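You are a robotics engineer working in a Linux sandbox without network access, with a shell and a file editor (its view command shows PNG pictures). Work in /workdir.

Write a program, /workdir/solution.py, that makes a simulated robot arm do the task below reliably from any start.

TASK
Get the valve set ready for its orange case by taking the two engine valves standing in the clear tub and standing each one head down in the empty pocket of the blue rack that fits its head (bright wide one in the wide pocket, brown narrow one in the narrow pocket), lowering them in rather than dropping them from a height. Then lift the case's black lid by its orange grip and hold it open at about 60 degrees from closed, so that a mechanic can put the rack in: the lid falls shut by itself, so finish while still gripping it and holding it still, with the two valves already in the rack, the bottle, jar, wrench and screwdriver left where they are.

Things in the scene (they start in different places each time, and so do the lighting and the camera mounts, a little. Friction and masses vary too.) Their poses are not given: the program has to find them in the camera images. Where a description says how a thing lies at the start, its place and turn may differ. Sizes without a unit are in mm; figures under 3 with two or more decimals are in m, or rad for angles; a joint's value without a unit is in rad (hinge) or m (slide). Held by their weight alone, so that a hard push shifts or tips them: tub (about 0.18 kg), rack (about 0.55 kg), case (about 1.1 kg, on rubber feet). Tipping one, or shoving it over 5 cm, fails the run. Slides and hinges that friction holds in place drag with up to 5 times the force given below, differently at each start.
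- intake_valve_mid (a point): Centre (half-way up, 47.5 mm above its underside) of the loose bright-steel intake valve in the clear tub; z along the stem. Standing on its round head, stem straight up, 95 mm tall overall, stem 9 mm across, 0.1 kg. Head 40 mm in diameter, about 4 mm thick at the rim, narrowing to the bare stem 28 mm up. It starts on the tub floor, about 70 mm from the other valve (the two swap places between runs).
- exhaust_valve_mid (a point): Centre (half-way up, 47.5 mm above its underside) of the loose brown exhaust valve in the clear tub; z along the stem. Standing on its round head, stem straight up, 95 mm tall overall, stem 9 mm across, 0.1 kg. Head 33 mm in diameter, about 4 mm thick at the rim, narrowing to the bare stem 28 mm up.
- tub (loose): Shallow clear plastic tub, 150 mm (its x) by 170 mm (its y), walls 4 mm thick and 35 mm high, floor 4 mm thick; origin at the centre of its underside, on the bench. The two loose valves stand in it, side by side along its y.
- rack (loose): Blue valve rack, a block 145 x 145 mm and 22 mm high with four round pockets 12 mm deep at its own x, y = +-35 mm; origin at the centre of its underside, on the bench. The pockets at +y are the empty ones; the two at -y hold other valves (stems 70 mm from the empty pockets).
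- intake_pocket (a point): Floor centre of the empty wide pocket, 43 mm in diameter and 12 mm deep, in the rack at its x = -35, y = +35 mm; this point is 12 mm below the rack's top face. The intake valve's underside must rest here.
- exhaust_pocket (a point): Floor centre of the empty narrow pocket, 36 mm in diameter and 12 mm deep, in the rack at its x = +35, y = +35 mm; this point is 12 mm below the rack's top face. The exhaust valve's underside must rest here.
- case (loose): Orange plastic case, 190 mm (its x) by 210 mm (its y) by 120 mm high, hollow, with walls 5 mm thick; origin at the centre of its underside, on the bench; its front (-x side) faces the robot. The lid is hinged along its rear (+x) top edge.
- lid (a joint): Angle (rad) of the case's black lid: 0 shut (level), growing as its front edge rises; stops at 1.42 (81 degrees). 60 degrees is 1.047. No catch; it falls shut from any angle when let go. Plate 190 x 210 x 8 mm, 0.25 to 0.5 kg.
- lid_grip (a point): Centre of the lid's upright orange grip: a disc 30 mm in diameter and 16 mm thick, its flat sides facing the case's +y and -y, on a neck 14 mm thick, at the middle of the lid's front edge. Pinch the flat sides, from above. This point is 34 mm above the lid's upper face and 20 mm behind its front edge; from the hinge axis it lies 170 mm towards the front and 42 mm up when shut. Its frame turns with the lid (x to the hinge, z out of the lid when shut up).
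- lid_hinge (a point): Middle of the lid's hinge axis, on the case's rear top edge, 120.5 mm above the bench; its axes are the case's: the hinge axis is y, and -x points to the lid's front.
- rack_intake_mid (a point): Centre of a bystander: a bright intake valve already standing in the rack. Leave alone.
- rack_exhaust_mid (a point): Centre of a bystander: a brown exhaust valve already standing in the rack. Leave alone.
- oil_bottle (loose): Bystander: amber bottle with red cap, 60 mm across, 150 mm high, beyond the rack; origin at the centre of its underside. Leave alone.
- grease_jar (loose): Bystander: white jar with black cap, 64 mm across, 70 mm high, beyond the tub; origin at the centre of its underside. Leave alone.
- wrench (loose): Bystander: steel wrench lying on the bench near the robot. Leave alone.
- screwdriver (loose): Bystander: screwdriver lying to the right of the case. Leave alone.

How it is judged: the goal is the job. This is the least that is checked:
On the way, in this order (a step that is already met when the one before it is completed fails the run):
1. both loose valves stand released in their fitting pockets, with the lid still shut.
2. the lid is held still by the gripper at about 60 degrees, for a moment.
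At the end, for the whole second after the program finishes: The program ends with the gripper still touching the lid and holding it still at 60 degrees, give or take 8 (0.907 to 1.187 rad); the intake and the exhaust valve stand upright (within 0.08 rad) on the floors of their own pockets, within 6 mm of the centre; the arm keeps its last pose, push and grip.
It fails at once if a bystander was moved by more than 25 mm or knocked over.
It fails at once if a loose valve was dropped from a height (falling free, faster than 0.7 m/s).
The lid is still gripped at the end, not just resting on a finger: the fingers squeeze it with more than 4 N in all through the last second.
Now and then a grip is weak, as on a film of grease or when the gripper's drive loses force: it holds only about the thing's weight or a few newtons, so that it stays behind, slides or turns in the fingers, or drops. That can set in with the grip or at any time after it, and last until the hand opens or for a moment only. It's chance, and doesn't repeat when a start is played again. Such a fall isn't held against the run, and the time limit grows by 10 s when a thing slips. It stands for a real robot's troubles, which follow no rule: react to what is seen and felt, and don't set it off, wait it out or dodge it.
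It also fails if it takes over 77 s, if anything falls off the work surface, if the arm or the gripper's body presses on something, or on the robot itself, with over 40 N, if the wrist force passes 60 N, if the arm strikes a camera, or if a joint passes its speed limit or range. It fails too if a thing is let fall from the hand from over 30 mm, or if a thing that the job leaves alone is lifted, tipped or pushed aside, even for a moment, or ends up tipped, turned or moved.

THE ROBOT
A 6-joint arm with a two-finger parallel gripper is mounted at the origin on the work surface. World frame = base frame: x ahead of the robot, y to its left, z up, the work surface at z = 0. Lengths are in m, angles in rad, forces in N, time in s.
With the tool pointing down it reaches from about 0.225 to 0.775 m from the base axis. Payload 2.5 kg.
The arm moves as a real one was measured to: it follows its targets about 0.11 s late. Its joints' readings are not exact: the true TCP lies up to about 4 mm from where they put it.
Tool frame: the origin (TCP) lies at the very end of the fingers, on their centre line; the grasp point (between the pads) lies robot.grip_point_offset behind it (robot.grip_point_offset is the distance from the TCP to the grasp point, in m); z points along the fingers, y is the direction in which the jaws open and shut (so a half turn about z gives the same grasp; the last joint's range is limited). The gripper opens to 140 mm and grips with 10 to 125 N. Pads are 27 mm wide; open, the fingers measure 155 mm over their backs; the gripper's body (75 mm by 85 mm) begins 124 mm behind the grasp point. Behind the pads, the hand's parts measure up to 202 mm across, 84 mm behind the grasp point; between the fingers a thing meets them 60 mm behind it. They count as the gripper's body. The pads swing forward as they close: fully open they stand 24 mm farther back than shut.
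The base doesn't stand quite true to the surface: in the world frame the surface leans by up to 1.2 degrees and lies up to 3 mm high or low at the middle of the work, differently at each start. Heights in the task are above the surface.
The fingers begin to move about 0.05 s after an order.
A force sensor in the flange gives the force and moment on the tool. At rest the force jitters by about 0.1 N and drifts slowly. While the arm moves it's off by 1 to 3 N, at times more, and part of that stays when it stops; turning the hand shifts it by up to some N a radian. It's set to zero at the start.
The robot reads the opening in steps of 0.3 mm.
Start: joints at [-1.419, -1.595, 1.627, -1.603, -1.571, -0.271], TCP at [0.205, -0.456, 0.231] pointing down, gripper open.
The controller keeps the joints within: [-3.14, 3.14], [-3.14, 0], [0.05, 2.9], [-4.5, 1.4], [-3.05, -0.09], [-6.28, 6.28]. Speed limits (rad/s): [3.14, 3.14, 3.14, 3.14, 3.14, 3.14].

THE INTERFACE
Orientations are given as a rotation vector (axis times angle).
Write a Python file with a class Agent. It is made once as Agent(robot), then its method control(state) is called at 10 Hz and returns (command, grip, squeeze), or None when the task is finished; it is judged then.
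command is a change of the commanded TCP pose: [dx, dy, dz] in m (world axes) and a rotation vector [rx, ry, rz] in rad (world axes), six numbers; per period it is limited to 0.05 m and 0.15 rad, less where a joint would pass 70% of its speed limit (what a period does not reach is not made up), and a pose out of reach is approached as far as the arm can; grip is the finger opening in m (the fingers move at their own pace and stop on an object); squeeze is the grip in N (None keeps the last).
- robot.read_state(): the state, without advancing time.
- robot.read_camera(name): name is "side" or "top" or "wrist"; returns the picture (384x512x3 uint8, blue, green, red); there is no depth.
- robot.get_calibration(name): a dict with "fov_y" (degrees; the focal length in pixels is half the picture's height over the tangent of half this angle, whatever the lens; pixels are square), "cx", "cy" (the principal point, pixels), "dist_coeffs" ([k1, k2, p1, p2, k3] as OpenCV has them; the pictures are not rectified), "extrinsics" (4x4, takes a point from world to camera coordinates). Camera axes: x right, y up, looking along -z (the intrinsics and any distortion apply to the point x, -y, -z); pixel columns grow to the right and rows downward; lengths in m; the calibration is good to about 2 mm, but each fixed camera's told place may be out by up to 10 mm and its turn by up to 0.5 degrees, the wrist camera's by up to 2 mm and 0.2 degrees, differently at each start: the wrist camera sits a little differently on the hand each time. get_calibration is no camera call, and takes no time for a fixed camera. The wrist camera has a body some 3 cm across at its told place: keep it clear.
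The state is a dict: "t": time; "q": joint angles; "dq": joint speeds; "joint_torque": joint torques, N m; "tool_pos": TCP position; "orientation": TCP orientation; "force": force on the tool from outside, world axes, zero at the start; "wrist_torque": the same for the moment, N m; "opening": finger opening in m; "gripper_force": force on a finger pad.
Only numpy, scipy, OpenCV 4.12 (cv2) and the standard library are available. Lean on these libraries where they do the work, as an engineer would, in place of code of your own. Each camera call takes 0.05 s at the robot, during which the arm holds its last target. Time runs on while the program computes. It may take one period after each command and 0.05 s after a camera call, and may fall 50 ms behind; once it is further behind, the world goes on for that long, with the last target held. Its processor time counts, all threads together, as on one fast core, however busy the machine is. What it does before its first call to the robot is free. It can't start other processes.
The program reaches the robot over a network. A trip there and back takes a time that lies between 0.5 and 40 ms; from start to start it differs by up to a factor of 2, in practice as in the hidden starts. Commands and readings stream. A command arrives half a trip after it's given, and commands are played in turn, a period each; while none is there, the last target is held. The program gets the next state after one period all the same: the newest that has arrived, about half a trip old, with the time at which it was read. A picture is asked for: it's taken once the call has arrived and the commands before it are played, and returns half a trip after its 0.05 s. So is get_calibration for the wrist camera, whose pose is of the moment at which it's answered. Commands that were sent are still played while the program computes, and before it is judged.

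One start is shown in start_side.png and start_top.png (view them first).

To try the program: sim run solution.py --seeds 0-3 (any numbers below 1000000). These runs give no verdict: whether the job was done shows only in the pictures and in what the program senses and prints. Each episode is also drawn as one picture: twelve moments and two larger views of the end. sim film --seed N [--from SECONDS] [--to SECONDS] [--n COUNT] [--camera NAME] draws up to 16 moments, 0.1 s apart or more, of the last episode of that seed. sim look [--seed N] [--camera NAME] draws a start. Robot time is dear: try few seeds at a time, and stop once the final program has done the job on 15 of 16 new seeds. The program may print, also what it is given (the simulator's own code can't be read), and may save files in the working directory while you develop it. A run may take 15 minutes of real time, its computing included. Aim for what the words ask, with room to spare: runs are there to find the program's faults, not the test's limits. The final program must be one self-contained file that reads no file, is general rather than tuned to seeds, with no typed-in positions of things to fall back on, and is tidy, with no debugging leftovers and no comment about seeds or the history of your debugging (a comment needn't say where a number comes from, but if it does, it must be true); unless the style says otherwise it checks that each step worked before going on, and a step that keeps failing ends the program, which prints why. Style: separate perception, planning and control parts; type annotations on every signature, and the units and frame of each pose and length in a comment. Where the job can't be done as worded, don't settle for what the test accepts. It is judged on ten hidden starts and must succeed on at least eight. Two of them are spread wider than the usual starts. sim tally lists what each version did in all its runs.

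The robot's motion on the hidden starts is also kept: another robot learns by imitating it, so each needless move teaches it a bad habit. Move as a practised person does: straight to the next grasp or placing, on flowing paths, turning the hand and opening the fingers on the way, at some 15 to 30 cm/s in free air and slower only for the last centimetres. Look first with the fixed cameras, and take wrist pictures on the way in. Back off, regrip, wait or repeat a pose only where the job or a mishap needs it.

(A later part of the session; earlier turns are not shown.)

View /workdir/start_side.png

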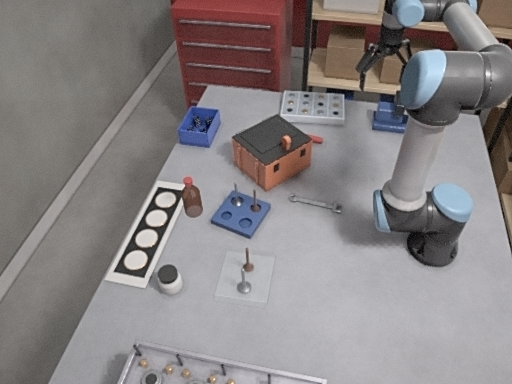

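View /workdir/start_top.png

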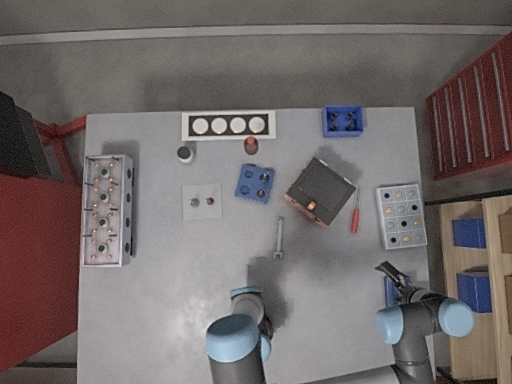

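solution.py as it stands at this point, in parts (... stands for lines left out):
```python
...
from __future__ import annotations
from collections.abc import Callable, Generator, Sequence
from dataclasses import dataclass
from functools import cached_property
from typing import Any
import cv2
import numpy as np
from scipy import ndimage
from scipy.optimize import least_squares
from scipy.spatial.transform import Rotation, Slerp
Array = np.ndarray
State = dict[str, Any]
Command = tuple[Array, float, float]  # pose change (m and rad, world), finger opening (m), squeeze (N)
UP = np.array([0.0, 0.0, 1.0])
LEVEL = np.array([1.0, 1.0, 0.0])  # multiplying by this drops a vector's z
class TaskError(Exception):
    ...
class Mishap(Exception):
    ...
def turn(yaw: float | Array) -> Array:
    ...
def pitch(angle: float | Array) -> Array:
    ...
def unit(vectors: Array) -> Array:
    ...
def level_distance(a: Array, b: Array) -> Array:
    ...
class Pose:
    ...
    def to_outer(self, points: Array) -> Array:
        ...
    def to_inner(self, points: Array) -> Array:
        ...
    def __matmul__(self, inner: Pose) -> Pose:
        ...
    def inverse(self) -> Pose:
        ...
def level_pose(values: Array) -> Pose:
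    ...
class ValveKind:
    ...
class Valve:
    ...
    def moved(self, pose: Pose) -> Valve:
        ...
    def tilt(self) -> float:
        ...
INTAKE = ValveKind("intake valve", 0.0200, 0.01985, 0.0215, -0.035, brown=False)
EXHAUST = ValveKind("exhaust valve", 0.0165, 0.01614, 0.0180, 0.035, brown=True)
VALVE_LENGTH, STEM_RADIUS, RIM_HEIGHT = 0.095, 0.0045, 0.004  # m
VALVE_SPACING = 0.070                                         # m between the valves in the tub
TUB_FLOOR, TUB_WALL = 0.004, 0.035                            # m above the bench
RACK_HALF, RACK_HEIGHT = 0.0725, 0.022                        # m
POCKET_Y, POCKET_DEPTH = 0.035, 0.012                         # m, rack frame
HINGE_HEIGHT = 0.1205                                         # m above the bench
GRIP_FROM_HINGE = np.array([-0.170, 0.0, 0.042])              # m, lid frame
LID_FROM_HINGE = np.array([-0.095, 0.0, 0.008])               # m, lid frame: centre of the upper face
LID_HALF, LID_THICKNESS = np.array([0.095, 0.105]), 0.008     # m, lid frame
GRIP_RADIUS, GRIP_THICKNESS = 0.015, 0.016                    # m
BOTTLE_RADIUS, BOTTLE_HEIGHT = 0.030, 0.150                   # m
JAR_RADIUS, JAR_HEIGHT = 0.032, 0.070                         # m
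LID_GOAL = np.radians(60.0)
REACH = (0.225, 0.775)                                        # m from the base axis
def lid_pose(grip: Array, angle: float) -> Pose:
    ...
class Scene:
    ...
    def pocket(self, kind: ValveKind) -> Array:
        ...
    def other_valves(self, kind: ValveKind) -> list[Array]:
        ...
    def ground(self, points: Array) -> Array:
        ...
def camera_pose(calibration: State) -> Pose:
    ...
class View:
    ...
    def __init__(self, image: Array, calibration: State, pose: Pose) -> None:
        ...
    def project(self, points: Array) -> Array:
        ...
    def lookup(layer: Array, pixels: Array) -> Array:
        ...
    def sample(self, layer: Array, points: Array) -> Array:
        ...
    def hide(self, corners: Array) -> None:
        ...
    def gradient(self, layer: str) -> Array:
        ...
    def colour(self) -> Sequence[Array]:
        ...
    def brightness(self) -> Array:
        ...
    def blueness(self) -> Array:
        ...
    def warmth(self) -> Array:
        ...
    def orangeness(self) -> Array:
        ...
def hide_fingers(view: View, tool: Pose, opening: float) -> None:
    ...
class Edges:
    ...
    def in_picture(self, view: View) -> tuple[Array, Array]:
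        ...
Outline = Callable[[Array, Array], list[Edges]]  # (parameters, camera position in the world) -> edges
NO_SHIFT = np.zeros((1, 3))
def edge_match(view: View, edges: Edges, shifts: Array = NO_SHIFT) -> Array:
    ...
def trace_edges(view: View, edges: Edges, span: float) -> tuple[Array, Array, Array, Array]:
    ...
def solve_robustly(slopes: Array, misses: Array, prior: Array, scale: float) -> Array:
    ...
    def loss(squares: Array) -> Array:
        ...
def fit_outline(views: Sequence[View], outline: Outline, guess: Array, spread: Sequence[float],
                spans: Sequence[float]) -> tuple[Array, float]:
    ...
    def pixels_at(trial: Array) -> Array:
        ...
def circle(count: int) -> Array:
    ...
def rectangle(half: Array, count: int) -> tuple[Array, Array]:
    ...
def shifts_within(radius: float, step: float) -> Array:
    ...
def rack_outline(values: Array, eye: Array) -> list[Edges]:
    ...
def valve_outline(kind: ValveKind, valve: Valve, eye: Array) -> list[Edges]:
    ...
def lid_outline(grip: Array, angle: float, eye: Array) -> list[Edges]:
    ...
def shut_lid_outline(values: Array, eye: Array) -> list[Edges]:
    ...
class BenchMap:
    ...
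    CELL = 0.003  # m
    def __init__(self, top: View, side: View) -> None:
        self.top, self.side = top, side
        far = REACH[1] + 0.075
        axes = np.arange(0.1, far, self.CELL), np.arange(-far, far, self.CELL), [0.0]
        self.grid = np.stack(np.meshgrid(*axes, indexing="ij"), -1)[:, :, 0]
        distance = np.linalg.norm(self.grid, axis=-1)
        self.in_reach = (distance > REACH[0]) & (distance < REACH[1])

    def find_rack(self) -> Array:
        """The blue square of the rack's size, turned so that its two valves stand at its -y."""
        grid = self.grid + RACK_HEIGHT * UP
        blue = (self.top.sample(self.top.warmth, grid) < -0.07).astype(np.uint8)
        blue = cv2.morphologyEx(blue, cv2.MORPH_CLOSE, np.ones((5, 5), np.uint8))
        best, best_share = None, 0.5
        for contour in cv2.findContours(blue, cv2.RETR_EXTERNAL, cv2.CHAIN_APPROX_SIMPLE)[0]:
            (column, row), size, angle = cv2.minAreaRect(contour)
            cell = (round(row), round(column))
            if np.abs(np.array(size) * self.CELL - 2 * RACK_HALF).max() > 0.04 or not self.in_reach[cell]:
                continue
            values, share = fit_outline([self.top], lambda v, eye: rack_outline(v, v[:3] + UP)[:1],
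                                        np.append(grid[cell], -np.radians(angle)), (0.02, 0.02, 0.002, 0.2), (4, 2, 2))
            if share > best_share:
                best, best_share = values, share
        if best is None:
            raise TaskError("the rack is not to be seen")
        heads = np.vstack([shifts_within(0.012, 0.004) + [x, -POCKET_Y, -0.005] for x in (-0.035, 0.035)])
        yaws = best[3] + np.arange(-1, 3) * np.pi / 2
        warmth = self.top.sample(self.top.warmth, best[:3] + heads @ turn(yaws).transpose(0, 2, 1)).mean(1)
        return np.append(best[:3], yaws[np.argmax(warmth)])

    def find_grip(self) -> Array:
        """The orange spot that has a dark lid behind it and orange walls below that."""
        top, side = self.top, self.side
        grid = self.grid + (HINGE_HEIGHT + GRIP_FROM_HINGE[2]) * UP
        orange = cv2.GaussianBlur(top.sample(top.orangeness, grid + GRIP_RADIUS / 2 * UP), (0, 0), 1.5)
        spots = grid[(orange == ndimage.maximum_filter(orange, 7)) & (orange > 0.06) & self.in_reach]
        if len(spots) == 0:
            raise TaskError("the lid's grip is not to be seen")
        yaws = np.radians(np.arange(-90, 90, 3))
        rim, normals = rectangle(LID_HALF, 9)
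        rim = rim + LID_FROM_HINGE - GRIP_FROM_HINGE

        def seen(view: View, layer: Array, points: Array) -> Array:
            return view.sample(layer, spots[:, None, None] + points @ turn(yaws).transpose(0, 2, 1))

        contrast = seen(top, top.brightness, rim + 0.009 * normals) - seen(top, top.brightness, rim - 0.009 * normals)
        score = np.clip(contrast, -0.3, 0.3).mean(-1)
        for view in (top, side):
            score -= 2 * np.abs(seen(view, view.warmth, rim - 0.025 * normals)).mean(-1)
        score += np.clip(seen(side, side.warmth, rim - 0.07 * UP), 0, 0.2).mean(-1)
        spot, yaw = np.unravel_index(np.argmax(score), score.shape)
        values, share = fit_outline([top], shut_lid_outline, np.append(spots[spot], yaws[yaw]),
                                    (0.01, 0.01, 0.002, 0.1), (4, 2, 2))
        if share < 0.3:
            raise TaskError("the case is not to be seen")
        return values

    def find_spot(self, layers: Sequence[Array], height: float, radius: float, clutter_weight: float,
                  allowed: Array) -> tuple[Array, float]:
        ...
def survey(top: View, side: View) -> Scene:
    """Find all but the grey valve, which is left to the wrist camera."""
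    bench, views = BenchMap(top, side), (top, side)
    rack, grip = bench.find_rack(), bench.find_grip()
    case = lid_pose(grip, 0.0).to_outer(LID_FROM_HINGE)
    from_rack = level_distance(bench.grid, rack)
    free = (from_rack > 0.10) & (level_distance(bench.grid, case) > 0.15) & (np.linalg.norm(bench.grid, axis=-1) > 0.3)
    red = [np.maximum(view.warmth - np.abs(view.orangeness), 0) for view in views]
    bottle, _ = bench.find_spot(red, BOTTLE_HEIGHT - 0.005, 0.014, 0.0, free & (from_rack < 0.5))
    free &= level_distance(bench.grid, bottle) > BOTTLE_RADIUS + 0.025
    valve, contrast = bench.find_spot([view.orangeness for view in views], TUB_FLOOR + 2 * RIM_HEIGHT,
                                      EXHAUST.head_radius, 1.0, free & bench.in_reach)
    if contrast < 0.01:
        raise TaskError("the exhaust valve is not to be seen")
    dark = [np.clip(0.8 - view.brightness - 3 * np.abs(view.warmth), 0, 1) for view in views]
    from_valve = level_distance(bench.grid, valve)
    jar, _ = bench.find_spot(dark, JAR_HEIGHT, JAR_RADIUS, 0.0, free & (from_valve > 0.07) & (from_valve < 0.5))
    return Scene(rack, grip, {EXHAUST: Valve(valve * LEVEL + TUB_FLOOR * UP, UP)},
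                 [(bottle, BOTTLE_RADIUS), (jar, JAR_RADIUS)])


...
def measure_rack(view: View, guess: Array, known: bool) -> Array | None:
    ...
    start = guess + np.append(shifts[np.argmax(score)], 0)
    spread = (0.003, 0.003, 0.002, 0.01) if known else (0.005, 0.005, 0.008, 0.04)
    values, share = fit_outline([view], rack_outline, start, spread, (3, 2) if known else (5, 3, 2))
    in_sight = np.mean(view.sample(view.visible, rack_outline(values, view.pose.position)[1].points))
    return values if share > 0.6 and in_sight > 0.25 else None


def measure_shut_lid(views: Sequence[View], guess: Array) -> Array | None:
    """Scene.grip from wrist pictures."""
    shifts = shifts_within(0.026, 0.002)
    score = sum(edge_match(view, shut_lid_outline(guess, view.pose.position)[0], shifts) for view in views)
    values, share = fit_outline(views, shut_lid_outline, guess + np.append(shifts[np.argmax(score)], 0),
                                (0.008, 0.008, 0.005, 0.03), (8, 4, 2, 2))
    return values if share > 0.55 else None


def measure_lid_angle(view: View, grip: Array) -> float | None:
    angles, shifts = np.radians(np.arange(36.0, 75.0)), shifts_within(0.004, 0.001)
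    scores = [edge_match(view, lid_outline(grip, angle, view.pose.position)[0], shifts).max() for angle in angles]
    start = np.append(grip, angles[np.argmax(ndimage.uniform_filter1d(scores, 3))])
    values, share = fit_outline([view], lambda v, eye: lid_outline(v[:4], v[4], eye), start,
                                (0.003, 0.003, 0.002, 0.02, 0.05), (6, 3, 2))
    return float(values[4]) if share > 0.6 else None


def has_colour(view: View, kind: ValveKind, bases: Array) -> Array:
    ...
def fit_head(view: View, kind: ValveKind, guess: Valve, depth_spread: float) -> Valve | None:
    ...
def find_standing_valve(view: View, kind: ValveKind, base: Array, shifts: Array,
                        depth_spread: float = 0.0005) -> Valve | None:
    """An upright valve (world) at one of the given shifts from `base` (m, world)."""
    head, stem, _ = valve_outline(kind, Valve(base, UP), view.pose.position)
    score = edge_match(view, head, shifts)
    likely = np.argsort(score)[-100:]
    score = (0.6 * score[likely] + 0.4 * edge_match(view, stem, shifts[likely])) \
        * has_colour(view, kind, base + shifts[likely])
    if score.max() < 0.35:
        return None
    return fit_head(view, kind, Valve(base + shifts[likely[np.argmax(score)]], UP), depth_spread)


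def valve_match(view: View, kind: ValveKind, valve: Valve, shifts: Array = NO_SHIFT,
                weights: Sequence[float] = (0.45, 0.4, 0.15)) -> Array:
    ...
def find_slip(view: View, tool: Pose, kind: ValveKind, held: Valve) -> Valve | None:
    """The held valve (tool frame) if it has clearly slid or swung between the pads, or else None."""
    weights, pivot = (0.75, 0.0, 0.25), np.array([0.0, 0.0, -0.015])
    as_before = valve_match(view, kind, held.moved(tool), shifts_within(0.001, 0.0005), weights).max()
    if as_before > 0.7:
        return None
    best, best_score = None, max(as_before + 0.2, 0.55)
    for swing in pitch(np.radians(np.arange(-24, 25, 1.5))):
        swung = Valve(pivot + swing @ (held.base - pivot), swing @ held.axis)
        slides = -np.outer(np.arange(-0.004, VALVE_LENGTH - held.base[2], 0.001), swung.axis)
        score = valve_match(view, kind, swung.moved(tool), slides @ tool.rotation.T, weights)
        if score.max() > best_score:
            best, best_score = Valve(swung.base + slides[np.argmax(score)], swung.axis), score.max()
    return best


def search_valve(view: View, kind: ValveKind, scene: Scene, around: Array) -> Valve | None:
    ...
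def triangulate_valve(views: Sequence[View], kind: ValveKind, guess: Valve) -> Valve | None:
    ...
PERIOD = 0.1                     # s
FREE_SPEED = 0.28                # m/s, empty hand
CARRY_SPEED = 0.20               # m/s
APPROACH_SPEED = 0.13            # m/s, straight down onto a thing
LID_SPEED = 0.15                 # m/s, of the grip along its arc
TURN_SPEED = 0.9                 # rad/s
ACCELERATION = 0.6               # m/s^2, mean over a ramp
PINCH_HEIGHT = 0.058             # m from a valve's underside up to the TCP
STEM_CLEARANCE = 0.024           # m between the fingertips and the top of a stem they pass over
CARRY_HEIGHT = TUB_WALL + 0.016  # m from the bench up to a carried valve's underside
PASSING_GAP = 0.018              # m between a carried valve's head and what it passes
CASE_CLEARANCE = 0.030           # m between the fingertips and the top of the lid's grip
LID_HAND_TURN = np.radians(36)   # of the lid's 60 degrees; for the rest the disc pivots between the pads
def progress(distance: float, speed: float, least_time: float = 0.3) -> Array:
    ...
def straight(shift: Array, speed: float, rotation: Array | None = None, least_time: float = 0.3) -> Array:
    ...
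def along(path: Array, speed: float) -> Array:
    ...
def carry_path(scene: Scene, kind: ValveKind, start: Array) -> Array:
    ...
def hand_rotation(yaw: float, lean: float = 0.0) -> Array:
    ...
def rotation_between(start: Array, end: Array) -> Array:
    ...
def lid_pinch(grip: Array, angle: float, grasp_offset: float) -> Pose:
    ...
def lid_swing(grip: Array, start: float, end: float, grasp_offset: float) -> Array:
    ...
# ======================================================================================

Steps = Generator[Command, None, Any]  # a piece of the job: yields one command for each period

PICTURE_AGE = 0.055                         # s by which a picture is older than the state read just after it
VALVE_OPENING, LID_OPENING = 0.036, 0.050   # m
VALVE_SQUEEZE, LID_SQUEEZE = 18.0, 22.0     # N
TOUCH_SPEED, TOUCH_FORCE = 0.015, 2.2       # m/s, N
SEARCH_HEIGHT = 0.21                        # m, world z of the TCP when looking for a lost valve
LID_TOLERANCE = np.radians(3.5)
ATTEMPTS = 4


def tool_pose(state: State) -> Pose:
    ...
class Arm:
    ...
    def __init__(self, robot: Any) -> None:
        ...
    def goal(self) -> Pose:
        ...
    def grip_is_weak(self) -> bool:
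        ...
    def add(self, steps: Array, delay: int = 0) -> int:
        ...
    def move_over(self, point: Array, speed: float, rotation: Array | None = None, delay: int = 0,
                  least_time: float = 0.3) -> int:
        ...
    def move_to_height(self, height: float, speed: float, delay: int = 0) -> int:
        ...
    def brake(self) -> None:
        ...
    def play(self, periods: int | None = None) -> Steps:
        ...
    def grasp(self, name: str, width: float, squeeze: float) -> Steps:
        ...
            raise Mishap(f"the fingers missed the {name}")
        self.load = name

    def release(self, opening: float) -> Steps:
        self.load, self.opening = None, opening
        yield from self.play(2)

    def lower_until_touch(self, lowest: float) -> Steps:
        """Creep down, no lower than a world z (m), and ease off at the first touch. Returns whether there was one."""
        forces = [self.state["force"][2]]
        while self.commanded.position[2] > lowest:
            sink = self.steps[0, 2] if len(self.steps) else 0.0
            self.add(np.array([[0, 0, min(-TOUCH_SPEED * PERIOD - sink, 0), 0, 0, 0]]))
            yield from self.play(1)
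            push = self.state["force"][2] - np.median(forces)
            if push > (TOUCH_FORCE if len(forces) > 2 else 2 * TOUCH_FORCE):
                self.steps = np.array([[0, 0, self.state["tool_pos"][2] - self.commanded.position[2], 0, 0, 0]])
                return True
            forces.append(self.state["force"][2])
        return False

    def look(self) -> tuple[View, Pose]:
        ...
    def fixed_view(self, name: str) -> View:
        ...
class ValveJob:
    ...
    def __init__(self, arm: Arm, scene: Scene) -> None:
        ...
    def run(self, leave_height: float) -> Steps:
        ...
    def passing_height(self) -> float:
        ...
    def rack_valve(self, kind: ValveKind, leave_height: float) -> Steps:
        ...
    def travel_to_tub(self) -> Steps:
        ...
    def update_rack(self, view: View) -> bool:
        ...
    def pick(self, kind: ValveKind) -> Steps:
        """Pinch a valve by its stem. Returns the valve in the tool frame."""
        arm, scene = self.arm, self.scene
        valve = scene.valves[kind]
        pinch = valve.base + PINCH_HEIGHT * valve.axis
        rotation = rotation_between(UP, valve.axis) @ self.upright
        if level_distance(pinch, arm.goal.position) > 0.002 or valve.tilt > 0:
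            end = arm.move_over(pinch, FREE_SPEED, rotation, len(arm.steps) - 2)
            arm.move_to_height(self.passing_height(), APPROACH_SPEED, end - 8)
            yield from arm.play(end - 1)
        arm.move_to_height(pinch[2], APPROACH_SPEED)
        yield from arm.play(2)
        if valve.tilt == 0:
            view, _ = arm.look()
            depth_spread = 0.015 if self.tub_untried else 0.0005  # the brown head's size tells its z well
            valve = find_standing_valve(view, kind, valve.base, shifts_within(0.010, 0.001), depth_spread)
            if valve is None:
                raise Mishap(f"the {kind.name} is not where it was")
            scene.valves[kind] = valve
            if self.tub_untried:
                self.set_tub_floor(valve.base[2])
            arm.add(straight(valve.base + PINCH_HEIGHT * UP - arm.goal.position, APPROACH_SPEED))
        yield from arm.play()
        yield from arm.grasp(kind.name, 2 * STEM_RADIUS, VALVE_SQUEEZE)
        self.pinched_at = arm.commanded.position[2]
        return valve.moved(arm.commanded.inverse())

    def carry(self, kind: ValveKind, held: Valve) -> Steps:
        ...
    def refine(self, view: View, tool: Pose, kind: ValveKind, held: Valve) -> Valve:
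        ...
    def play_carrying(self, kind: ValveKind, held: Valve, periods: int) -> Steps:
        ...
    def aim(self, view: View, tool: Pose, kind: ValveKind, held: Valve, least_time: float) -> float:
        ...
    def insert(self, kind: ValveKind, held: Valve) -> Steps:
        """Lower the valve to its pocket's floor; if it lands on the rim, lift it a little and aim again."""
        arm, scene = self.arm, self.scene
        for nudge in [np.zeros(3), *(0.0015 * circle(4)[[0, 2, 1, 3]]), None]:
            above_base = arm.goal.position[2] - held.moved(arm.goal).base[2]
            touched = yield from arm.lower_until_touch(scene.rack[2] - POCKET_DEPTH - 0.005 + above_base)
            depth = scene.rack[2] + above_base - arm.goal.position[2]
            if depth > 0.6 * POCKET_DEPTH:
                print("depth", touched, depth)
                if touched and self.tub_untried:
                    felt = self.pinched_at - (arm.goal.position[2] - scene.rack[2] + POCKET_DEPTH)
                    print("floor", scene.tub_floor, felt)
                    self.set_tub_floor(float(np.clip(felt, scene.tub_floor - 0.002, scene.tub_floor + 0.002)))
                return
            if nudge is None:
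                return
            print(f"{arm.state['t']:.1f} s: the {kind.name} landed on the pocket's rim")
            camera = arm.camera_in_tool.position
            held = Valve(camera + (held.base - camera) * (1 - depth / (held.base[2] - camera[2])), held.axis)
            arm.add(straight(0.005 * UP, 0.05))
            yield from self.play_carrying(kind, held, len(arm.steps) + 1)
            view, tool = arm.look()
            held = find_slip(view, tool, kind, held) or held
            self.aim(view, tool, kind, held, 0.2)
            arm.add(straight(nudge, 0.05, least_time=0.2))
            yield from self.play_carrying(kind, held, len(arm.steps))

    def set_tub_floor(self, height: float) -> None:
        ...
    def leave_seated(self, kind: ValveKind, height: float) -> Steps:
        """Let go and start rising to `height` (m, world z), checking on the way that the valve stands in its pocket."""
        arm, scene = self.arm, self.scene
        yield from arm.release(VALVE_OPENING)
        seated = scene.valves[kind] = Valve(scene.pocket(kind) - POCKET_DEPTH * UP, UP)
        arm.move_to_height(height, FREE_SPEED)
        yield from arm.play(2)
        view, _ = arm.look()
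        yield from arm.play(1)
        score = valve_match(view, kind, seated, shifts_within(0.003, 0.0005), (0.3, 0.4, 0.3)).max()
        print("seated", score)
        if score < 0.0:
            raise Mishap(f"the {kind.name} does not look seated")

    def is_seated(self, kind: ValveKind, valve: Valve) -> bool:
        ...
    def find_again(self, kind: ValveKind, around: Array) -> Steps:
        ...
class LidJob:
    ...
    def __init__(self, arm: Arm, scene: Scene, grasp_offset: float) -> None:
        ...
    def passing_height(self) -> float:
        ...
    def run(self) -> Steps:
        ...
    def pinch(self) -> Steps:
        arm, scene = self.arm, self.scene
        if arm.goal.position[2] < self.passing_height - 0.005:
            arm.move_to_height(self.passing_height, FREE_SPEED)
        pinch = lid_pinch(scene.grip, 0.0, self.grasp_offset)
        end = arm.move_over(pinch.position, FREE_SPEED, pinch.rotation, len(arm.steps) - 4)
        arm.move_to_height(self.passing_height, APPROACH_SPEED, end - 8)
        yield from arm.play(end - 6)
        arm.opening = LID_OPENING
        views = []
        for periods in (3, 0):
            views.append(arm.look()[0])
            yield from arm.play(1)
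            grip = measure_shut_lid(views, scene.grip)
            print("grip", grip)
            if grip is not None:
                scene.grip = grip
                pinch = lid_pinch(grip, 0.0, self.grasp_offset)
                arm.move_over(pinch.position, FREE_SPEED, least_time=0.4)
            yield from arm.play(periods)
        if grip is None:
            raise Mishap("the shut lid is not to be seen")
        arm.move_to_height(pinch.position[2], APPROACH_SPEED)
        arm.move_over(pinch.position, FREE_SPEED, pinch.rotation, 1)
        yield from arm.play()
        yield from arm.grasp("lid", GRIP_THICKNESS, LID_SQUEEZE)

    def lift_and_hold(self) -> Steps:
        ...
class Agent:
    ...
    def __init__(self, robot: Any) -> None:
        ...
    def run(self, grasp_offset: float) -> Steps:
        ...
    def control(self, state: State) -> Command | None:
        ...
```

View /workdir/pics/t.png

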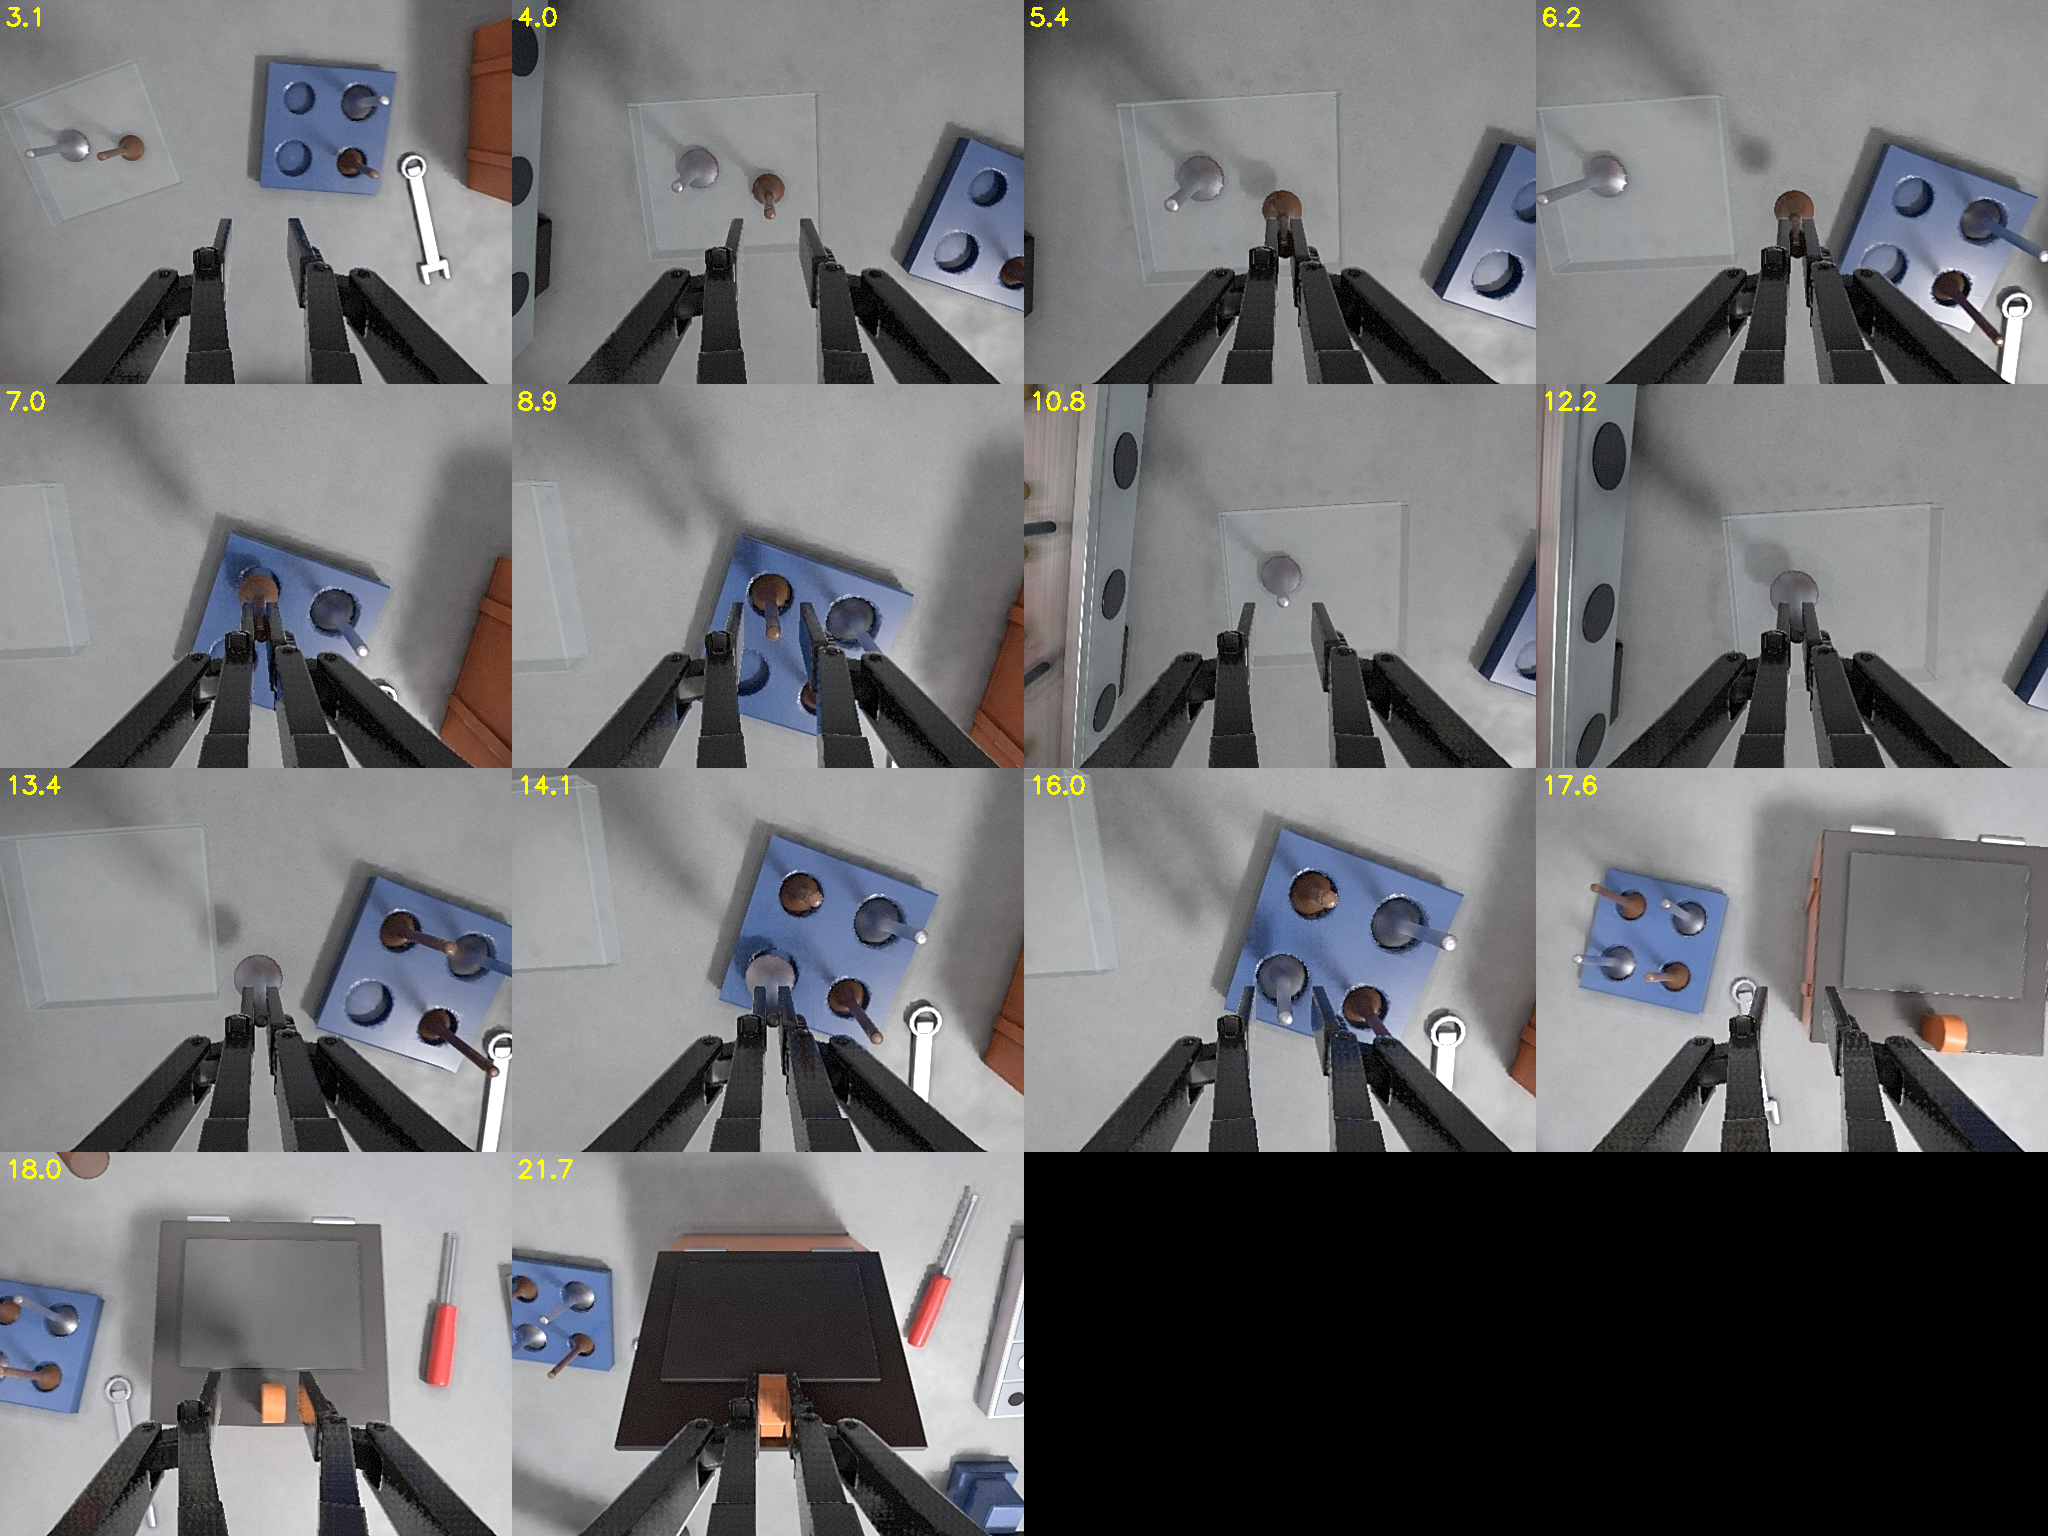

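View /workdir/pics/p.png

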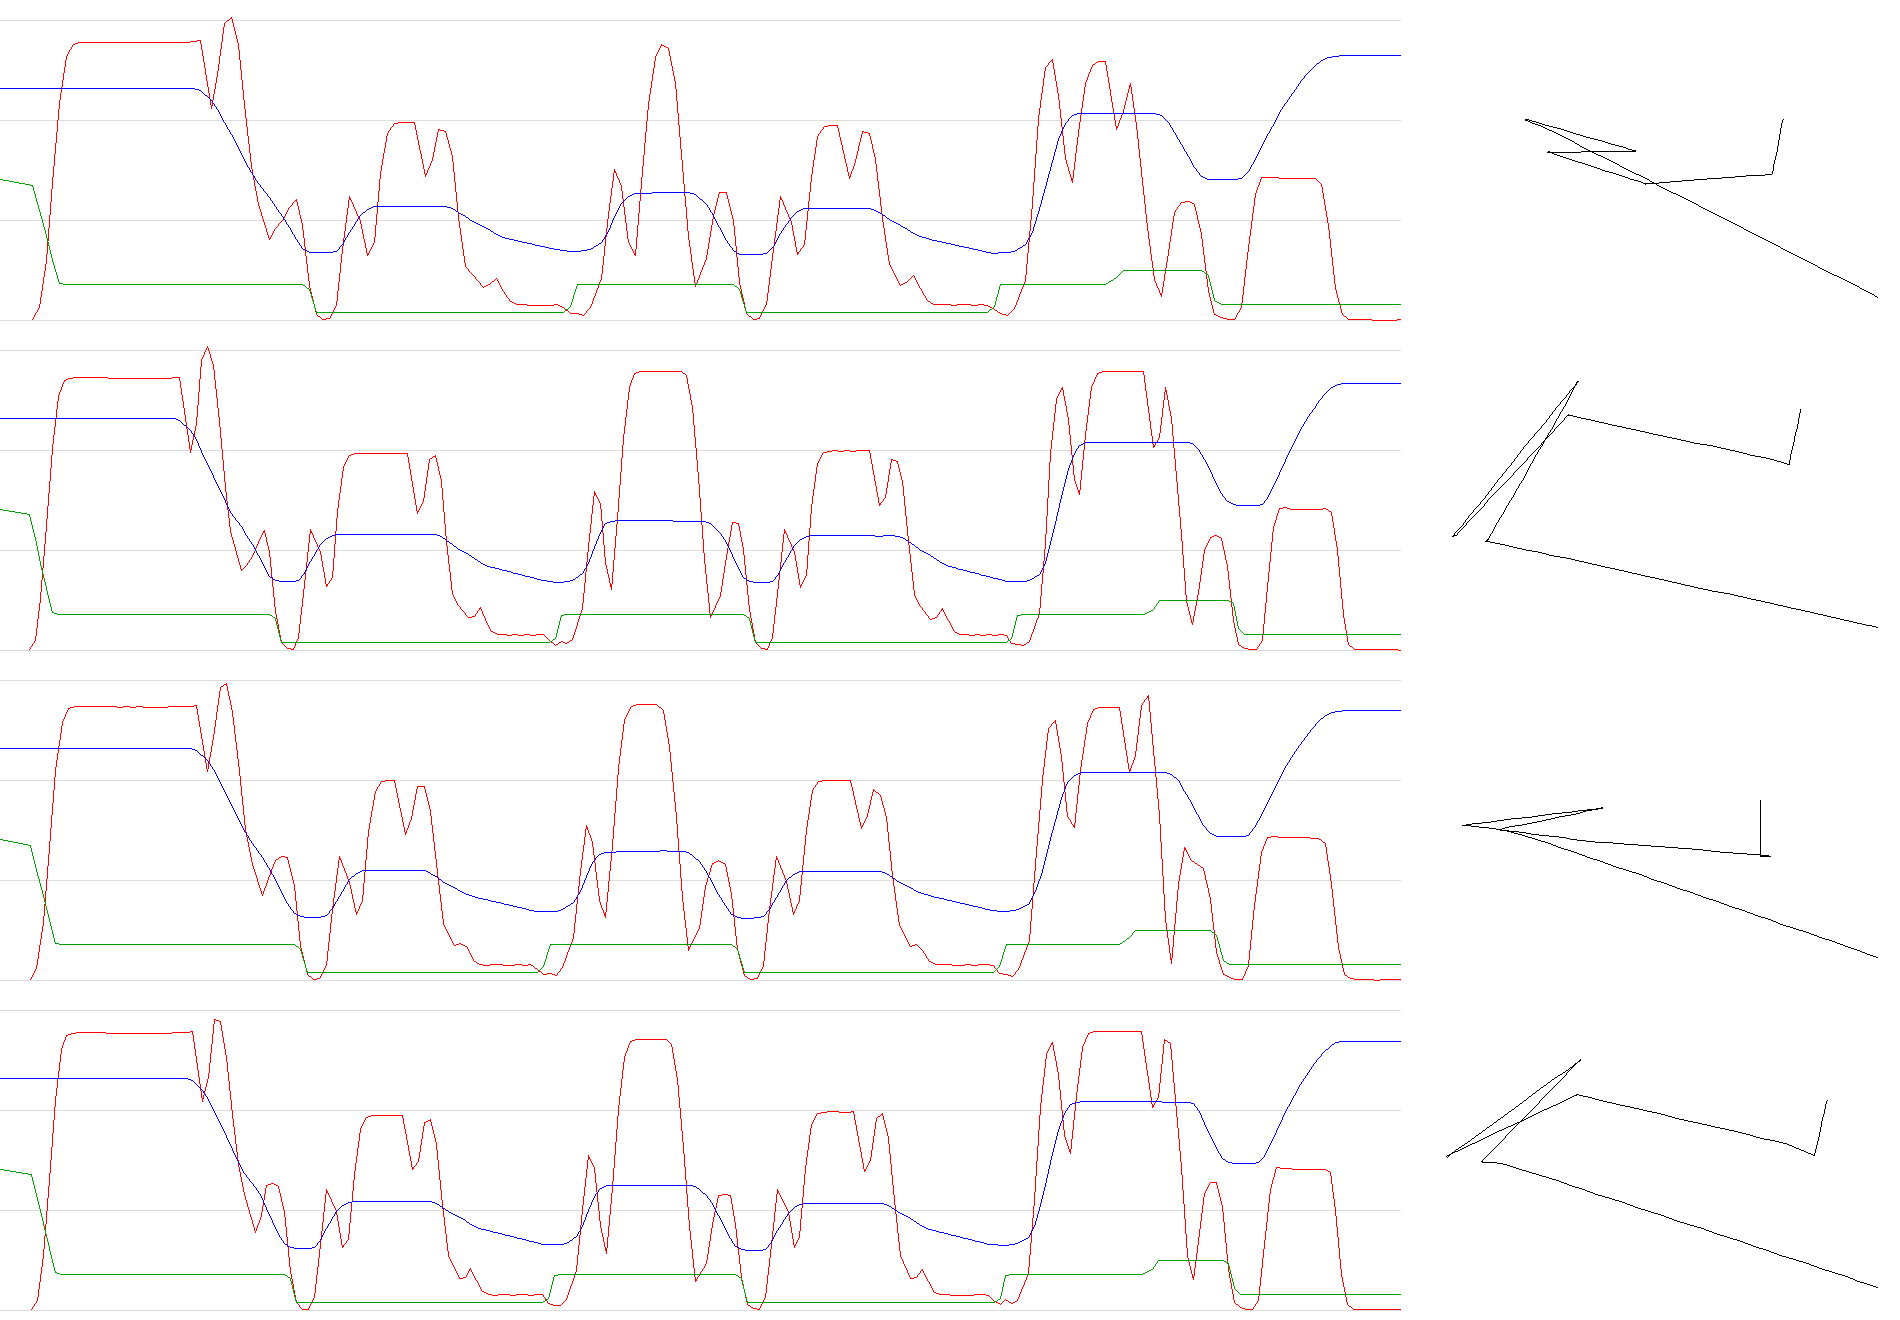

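```bash
cd /workdir; python3 - <<'E'
s=open('solution.py').read()
def rep(a,b):
    global s
    assert a in s,a
    s=s.replace(a,b)
a=s.index("def measure_shut_lid"); b=s.index("def measure_lid_angle")
s=s[:a]+'''def measure_shut_lid(view: View, guess: Array) -> Array | None:
    """Scene.grip from a wrist picture."""
    shifts = shifts_within(0.03, 0.002)
    disc = guess[:3] + 0.006 * circle(6) + 0.7 * GRIP_RADIUS * UP
    score = edge_match(view, shut_lid_outline(guess, view.pose.position)[0], shifts) \\
        + np.clip(view.sample(view.orangeness, disc + shifts[:, None]), 0, 0.15).mean(1)
    values, share = fit_outline([view], shut_lid_outline, guess + np.append(shifts[np.argmax(score)], 0),
                                (0.008, 0.008, 0.005, 0.03), (8, 4, 2, 2))
    return values if share > 0.55 else None


'''+s[b:]
a=s.index("        yield from arm.play(end - 6)\n        arm.opening = LID"); b=s.index('        yield from arm.grasp("lid"')
s=s[:a]+'''        arm.opening = LID_OPENING
        yield from arm.play(end - 3)
        view, _ = arm.look()
        yield from arm.play(1)
        grip = measure_shut_lid(view, scene.grip)
        print("grip", scene.grip, grip)
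        if grip is None:
            raise Mishap("the shut lid is not to be seen")
        scene.grip = grip
        pinch = lid_pinch(grip, 0.0, self.grasp_offset)
        arm.move_over(pinch.position, FREE_SPEED, pinch.rotation, least_time=0.4)
        arm.move_to_height(pinch.position[2], APPROACH_SPEED)
        yield from arm.play()
'''+s[b:]
rep("        arm.opening = LID_OPENING\n        yield from arm.play(end - 3)","        yield from arm.play(end - 8)\n        arm.opening = LID_OPENING\n        yield from arm.play(min(end, 8) - 3)")
rep("0.01614","0.01607")
rep('''            yield from arm.play(end - 1)
        arm.move_to_height(pinch[2], APPROACH_SPEED)
        yield from arm.play(2)''','''            yield from arm.play(end - (2 if valve.tilt == 0 else 0))
        arm.move_to_height(pinch[2], APPROACH_SPEED)
        yield from arm.play(2)''')
rep('''    def lower_until_touch(self, lowest: float) -> Steps:
        """Creep down, no lower than a world z (m), and ease off at the first touch. Returns whether there was one."""
        forces = [self.state["force"][2]]
        while self.commanded.position[2] > lowest:
            sink = self.steps[0, 2] if len(self.steps) else 0.0
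            self.add(np.array([[0, 0, min(-TOUCH_SPEED * PERIOD - sink, 0), 0, 0, 0]]))
''','''    def lower_until_touch(self, expected: float) -> Steps:
        """Creep down to about where a touch is expected (m, world z of the TCP) and ease off at the first one.

        Returns whether there was a touch.
        """
        forces = [self.state["force"][2]]
        while self.commanded.position[2] > expected - 0.005:
            speed = CREEP_SPEED if self.commanded.position[2] > expected + 0.003 else TOUCH_SPEED
            planned = self.steps[0, 2] if len(self.steps) else 0.0
            self.add(np.array([[0, 0, min(-speed * PERIOD - planned, 0), 0, 0, 0]]))
''')
rep("scene.rack[2] - POCKET_DEPTH - 0.005 + above_base","scene.rack[2] - POCKET_DEPTH + above_base")
rep("TOUCH_SPEED, TOUCH_FORCE = 0.015, 2.2       # m/s, N","CREEP_SPEED, TOUCH_SPEED = 0.017, 0.009     # m/s, into a pocket and onto its floor\nTOUCH_FORCE = 2.2                           # N")
rep("if score < 0.0:","if score < 0.45:")
# rack from either camera
rep('''    def find_rack(self) -> Array:
        """The blue square of the rack's size, turned so that its two valves stand at its -y."""''','''    def find_rack(self, view: View) -> Array | None:
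        """The blue square of the rack's size, turned so that its two valves stand at its -y."""''')
a=s.index("    def find_rack"); b=s.index("    def find_grip")
s=s[:a]+s[a:b].replace("self.top","view").replace('raise TaskError("the rack is not to be seen")',"return None")+s[b:]
rep('''    rack, grip = bench.find_rack(), bench.find_grip()
''','''    rack = next((found for found in map(bench.find_rack, views) if found is not None), None)
    if rack is None:
        raise TaskError("the rack is not to be seen")
    grip = bench.find_grip()
''')
rep('''        values, share = fit_outline([top], shut_lid_outline, np.append(spots[spot], yaws[yaw]),
                                    (0.01, 0.01, 0.002, 0.1), (4, 2, 2))
        if share < 0.3:
            raise TaskError("the case is not to be seen")
        return values
''','''        rough = np.append(spots[spot], yaws[yaw])
        values, share = fit_outline([top], shut_lid_outline, rough, (0.01, 0.01, 0.002, 0.1), (4, 2, 2))
        return values if share > 0.4 else rough
''')
open('solution.py','w').write(s)
E
cat > fault.py <<'E'

_rng=np.random.default_rng(int(_tm.time()*1e6)%2**32)
_F={'grasps':0,'n':0,'prev':None}
_plan=FAULTS(_rng); print('faults',_plan)
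_c2=Agent.control
def _cf(self,st):
    r=_c2(self,st)
    if r is None: return r
    load=self.arm.load
    if load and not _F['prev']: _F['n']=0;_F['grasps']+=1;_F['cur']=_plan.pop(load,None)
    _F['prev']=load;_F['n']+=1
    if load and _F.get('cur'):
        t0,n,extra=_F['cur']
        if t0<=_F['n']<t0+n:
            if _F['n']==t0: print('inject',load,round(st['t'],1))
            return r[0],(0.016 if load=='lid' else 0.009)+extra,r[2]
    return r
Agent.control=_cf
E
mk(){ (cat solution.py rec.py; echo "FAULTS=lambda g:$1"; cat fault.py) > dev.py; }
mk "{'exhaust valve':(int(g.integers(1,20)),2,.002),'intake valve':(int(g.integers(6,22)),2,.002),'lid':(int(g.integers(3,24)),3,.003)}"; sim run dev.py --seeds 15-20 | grep -v drawn
```

```text
seed 15: ran (21.96 s, 2.72 s of it while the program computed)
  peaks (forces smoothed over 0.04 s; joint_speed as a share of its limit): {'wrist_N': 2.91, 'joint_speed': 0.28}
  printed:
    faults {'exhaust valve': (16, 2, 0.002), 'intake valve': (18, 2, 0.002), 'lid': (9, 3, 0.003)}
    found Valve(base=array([0.6061, 0.3429, 0.0021]), axis=array([ 0.0142, -0.032 ,  0.9994]))
    inject exhaust valve 10.9
    11.4 s: the exhaust valve slipped out of the fingers
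    found Valve(base=array([0.6552, 0.1403, 0.0059]), axis=array([0.0209, 0.3485, 0.9371]))
    17.0 s: the fingers missed the exhaust valve
    found Valve(base=array([0.659 , 0.1333, 0.0164]), axis=array([-0.2381,  0.9653, -0.1076]))
    Stopped: the exhaust valve has fallen over
    data/run1799216357.823.pkl
seed 16: stopped at 7.40 s: the force at the wrist passed 60 N (7.4 s, 0.24 s of it while the program computed)
  peaks (forces smoothed over 0.04 s; joint_speed as a share of its limit): {'wrist_N': 60.34, 'joint_speed': 0.24}
  printed:
    faults {'exhaust valve': (16, 2, 0.002), 'intake valve': (21, 2, 0.002), 'lid': (6, 3, 0.003)}
    inject exhaust valve 6.8
seed 17: stopped at 7.08 s: the force at the wrist passed 60 N (7.08 s, 0.23 s of it while the program computed)
  peaks (forces smoothed over 0.04 s; joint_speed as a share of its limit): {'wrist_N': 60.5, 'joint_speed': 0.23}
  printed:
    faults {'exhaust valve': (16, 2, 0.002), 'intake valve': (14, 2, 0.002), 'lid': (14, 3, 0.003)}
    inject exhaust valve 6.5
seed 18: ran (39.0 s, 1.86 s of it while the program computed)
  peaks (forces smoothed over 0.04 s; joint_speed as a share of its limit): {'wrist_N': 14.96, 'joint_speed': 0.4}
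  printed:
    faults {'exhaust valve': (14, 2, 0.002), 'intake valve': (11, 2, 0.002), 'lid': (6, 3, 0.003)}
    inject exhaust valve 6.4
    6.7 s: the exhaust valve slipped out of the fingers
    found Valve(base=array([0.485 , 0.2008, 0.0031]), axis=array([-0.0017, -0.0002,  1.    ]))
    depth True 0.009624218661620151
    seated 0.8394159846454454
    inject intake valve 19.2
    19.6 s: the intake valve slipped out of the fingers
    found Valve(base=array([0.4367, 0.3161, 0.0047]), axis=array([-0.0012,  0.0001,  1.    ]))
    depth True 0.012196441184620807
    seated 0.9183175449306025
    grip [ 0.4756 -0.2086  0.1622  0.1452] [ 0.4706 -0.2146  0.1604  0.1473]
    inject lid 32.4
    32.9 s: the lid slipped out of the fingers
    grip [ 0.4706 -0.2146  0.1604  0.1473] [ 0.4701 -0.2146  0.1622  0.1492]
    angle 57.97350639601427
    data/run1799216380.078.pkl
seed 19: ran (11.52 s, 1.24 s of it while the program computed)
  peaks (forces smoothed over 0.04 s; joint_speed as a share of its limit): {'wrist_N': 2.86, 'joint_speed': 0.24}
  printed:
    faults {'exhaust valve': (13, 2, 0.002), 'intake valve': (17, 2, 0.002), 'lid': (4, 3, 0.003)}
    inject exhaust valve 6.4
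    6.8 s: the exhaust valve slipped out of the fingers
    found Valve(base=array([0.5523, 0.1496, 0.0159]), axis=array([ 0.1339, -0.9909,  0.0159]))
    Stopped: the exhaust valve has fallen over
    data/run1799216354.860.pkl
seed 20: ran (24.83 s, 2.63 s of it while the program computed)
  peaks (forces smoothed over 0.04 s; joint_speed as a share of its limit): {'wrist_N': 2.81, 'joint_speed': 0.5}
  printed:
    faults {'exhaust valve': (10, 2, 0.002), 'intake valve': (16, 2, 0.002), 'lid': (12, 3, 0.003)}
    inject exhaust valve 5.3
    5.6 s: the exhaust valve slipped out of the fingers
    found Valve(base=array([0.5543, 0.1727, 0.0129]), axis=array([ 0.3869, -0.1076,  0.9158]))
    11.4 s: the fingers missed the exhaust valve
    found Valve(base=array([0.5552, 0.1736, 0.0181]), axis=array([ 0.4151, -0.0216,  0.9095]))
    17.4 s: the fingers missed the exhaust valve
    found Valve(base=array([0.5984, 0.1581, 0.0297]), axis=array([-0.4562,  0.0871,  0.8856]))
    23.5 s: the fingers missed the exhaust valve
    Stopped: the exhaust valve is not in its pocket after 4 attempts
    data/run1799216372.549.pkl
6 run
```

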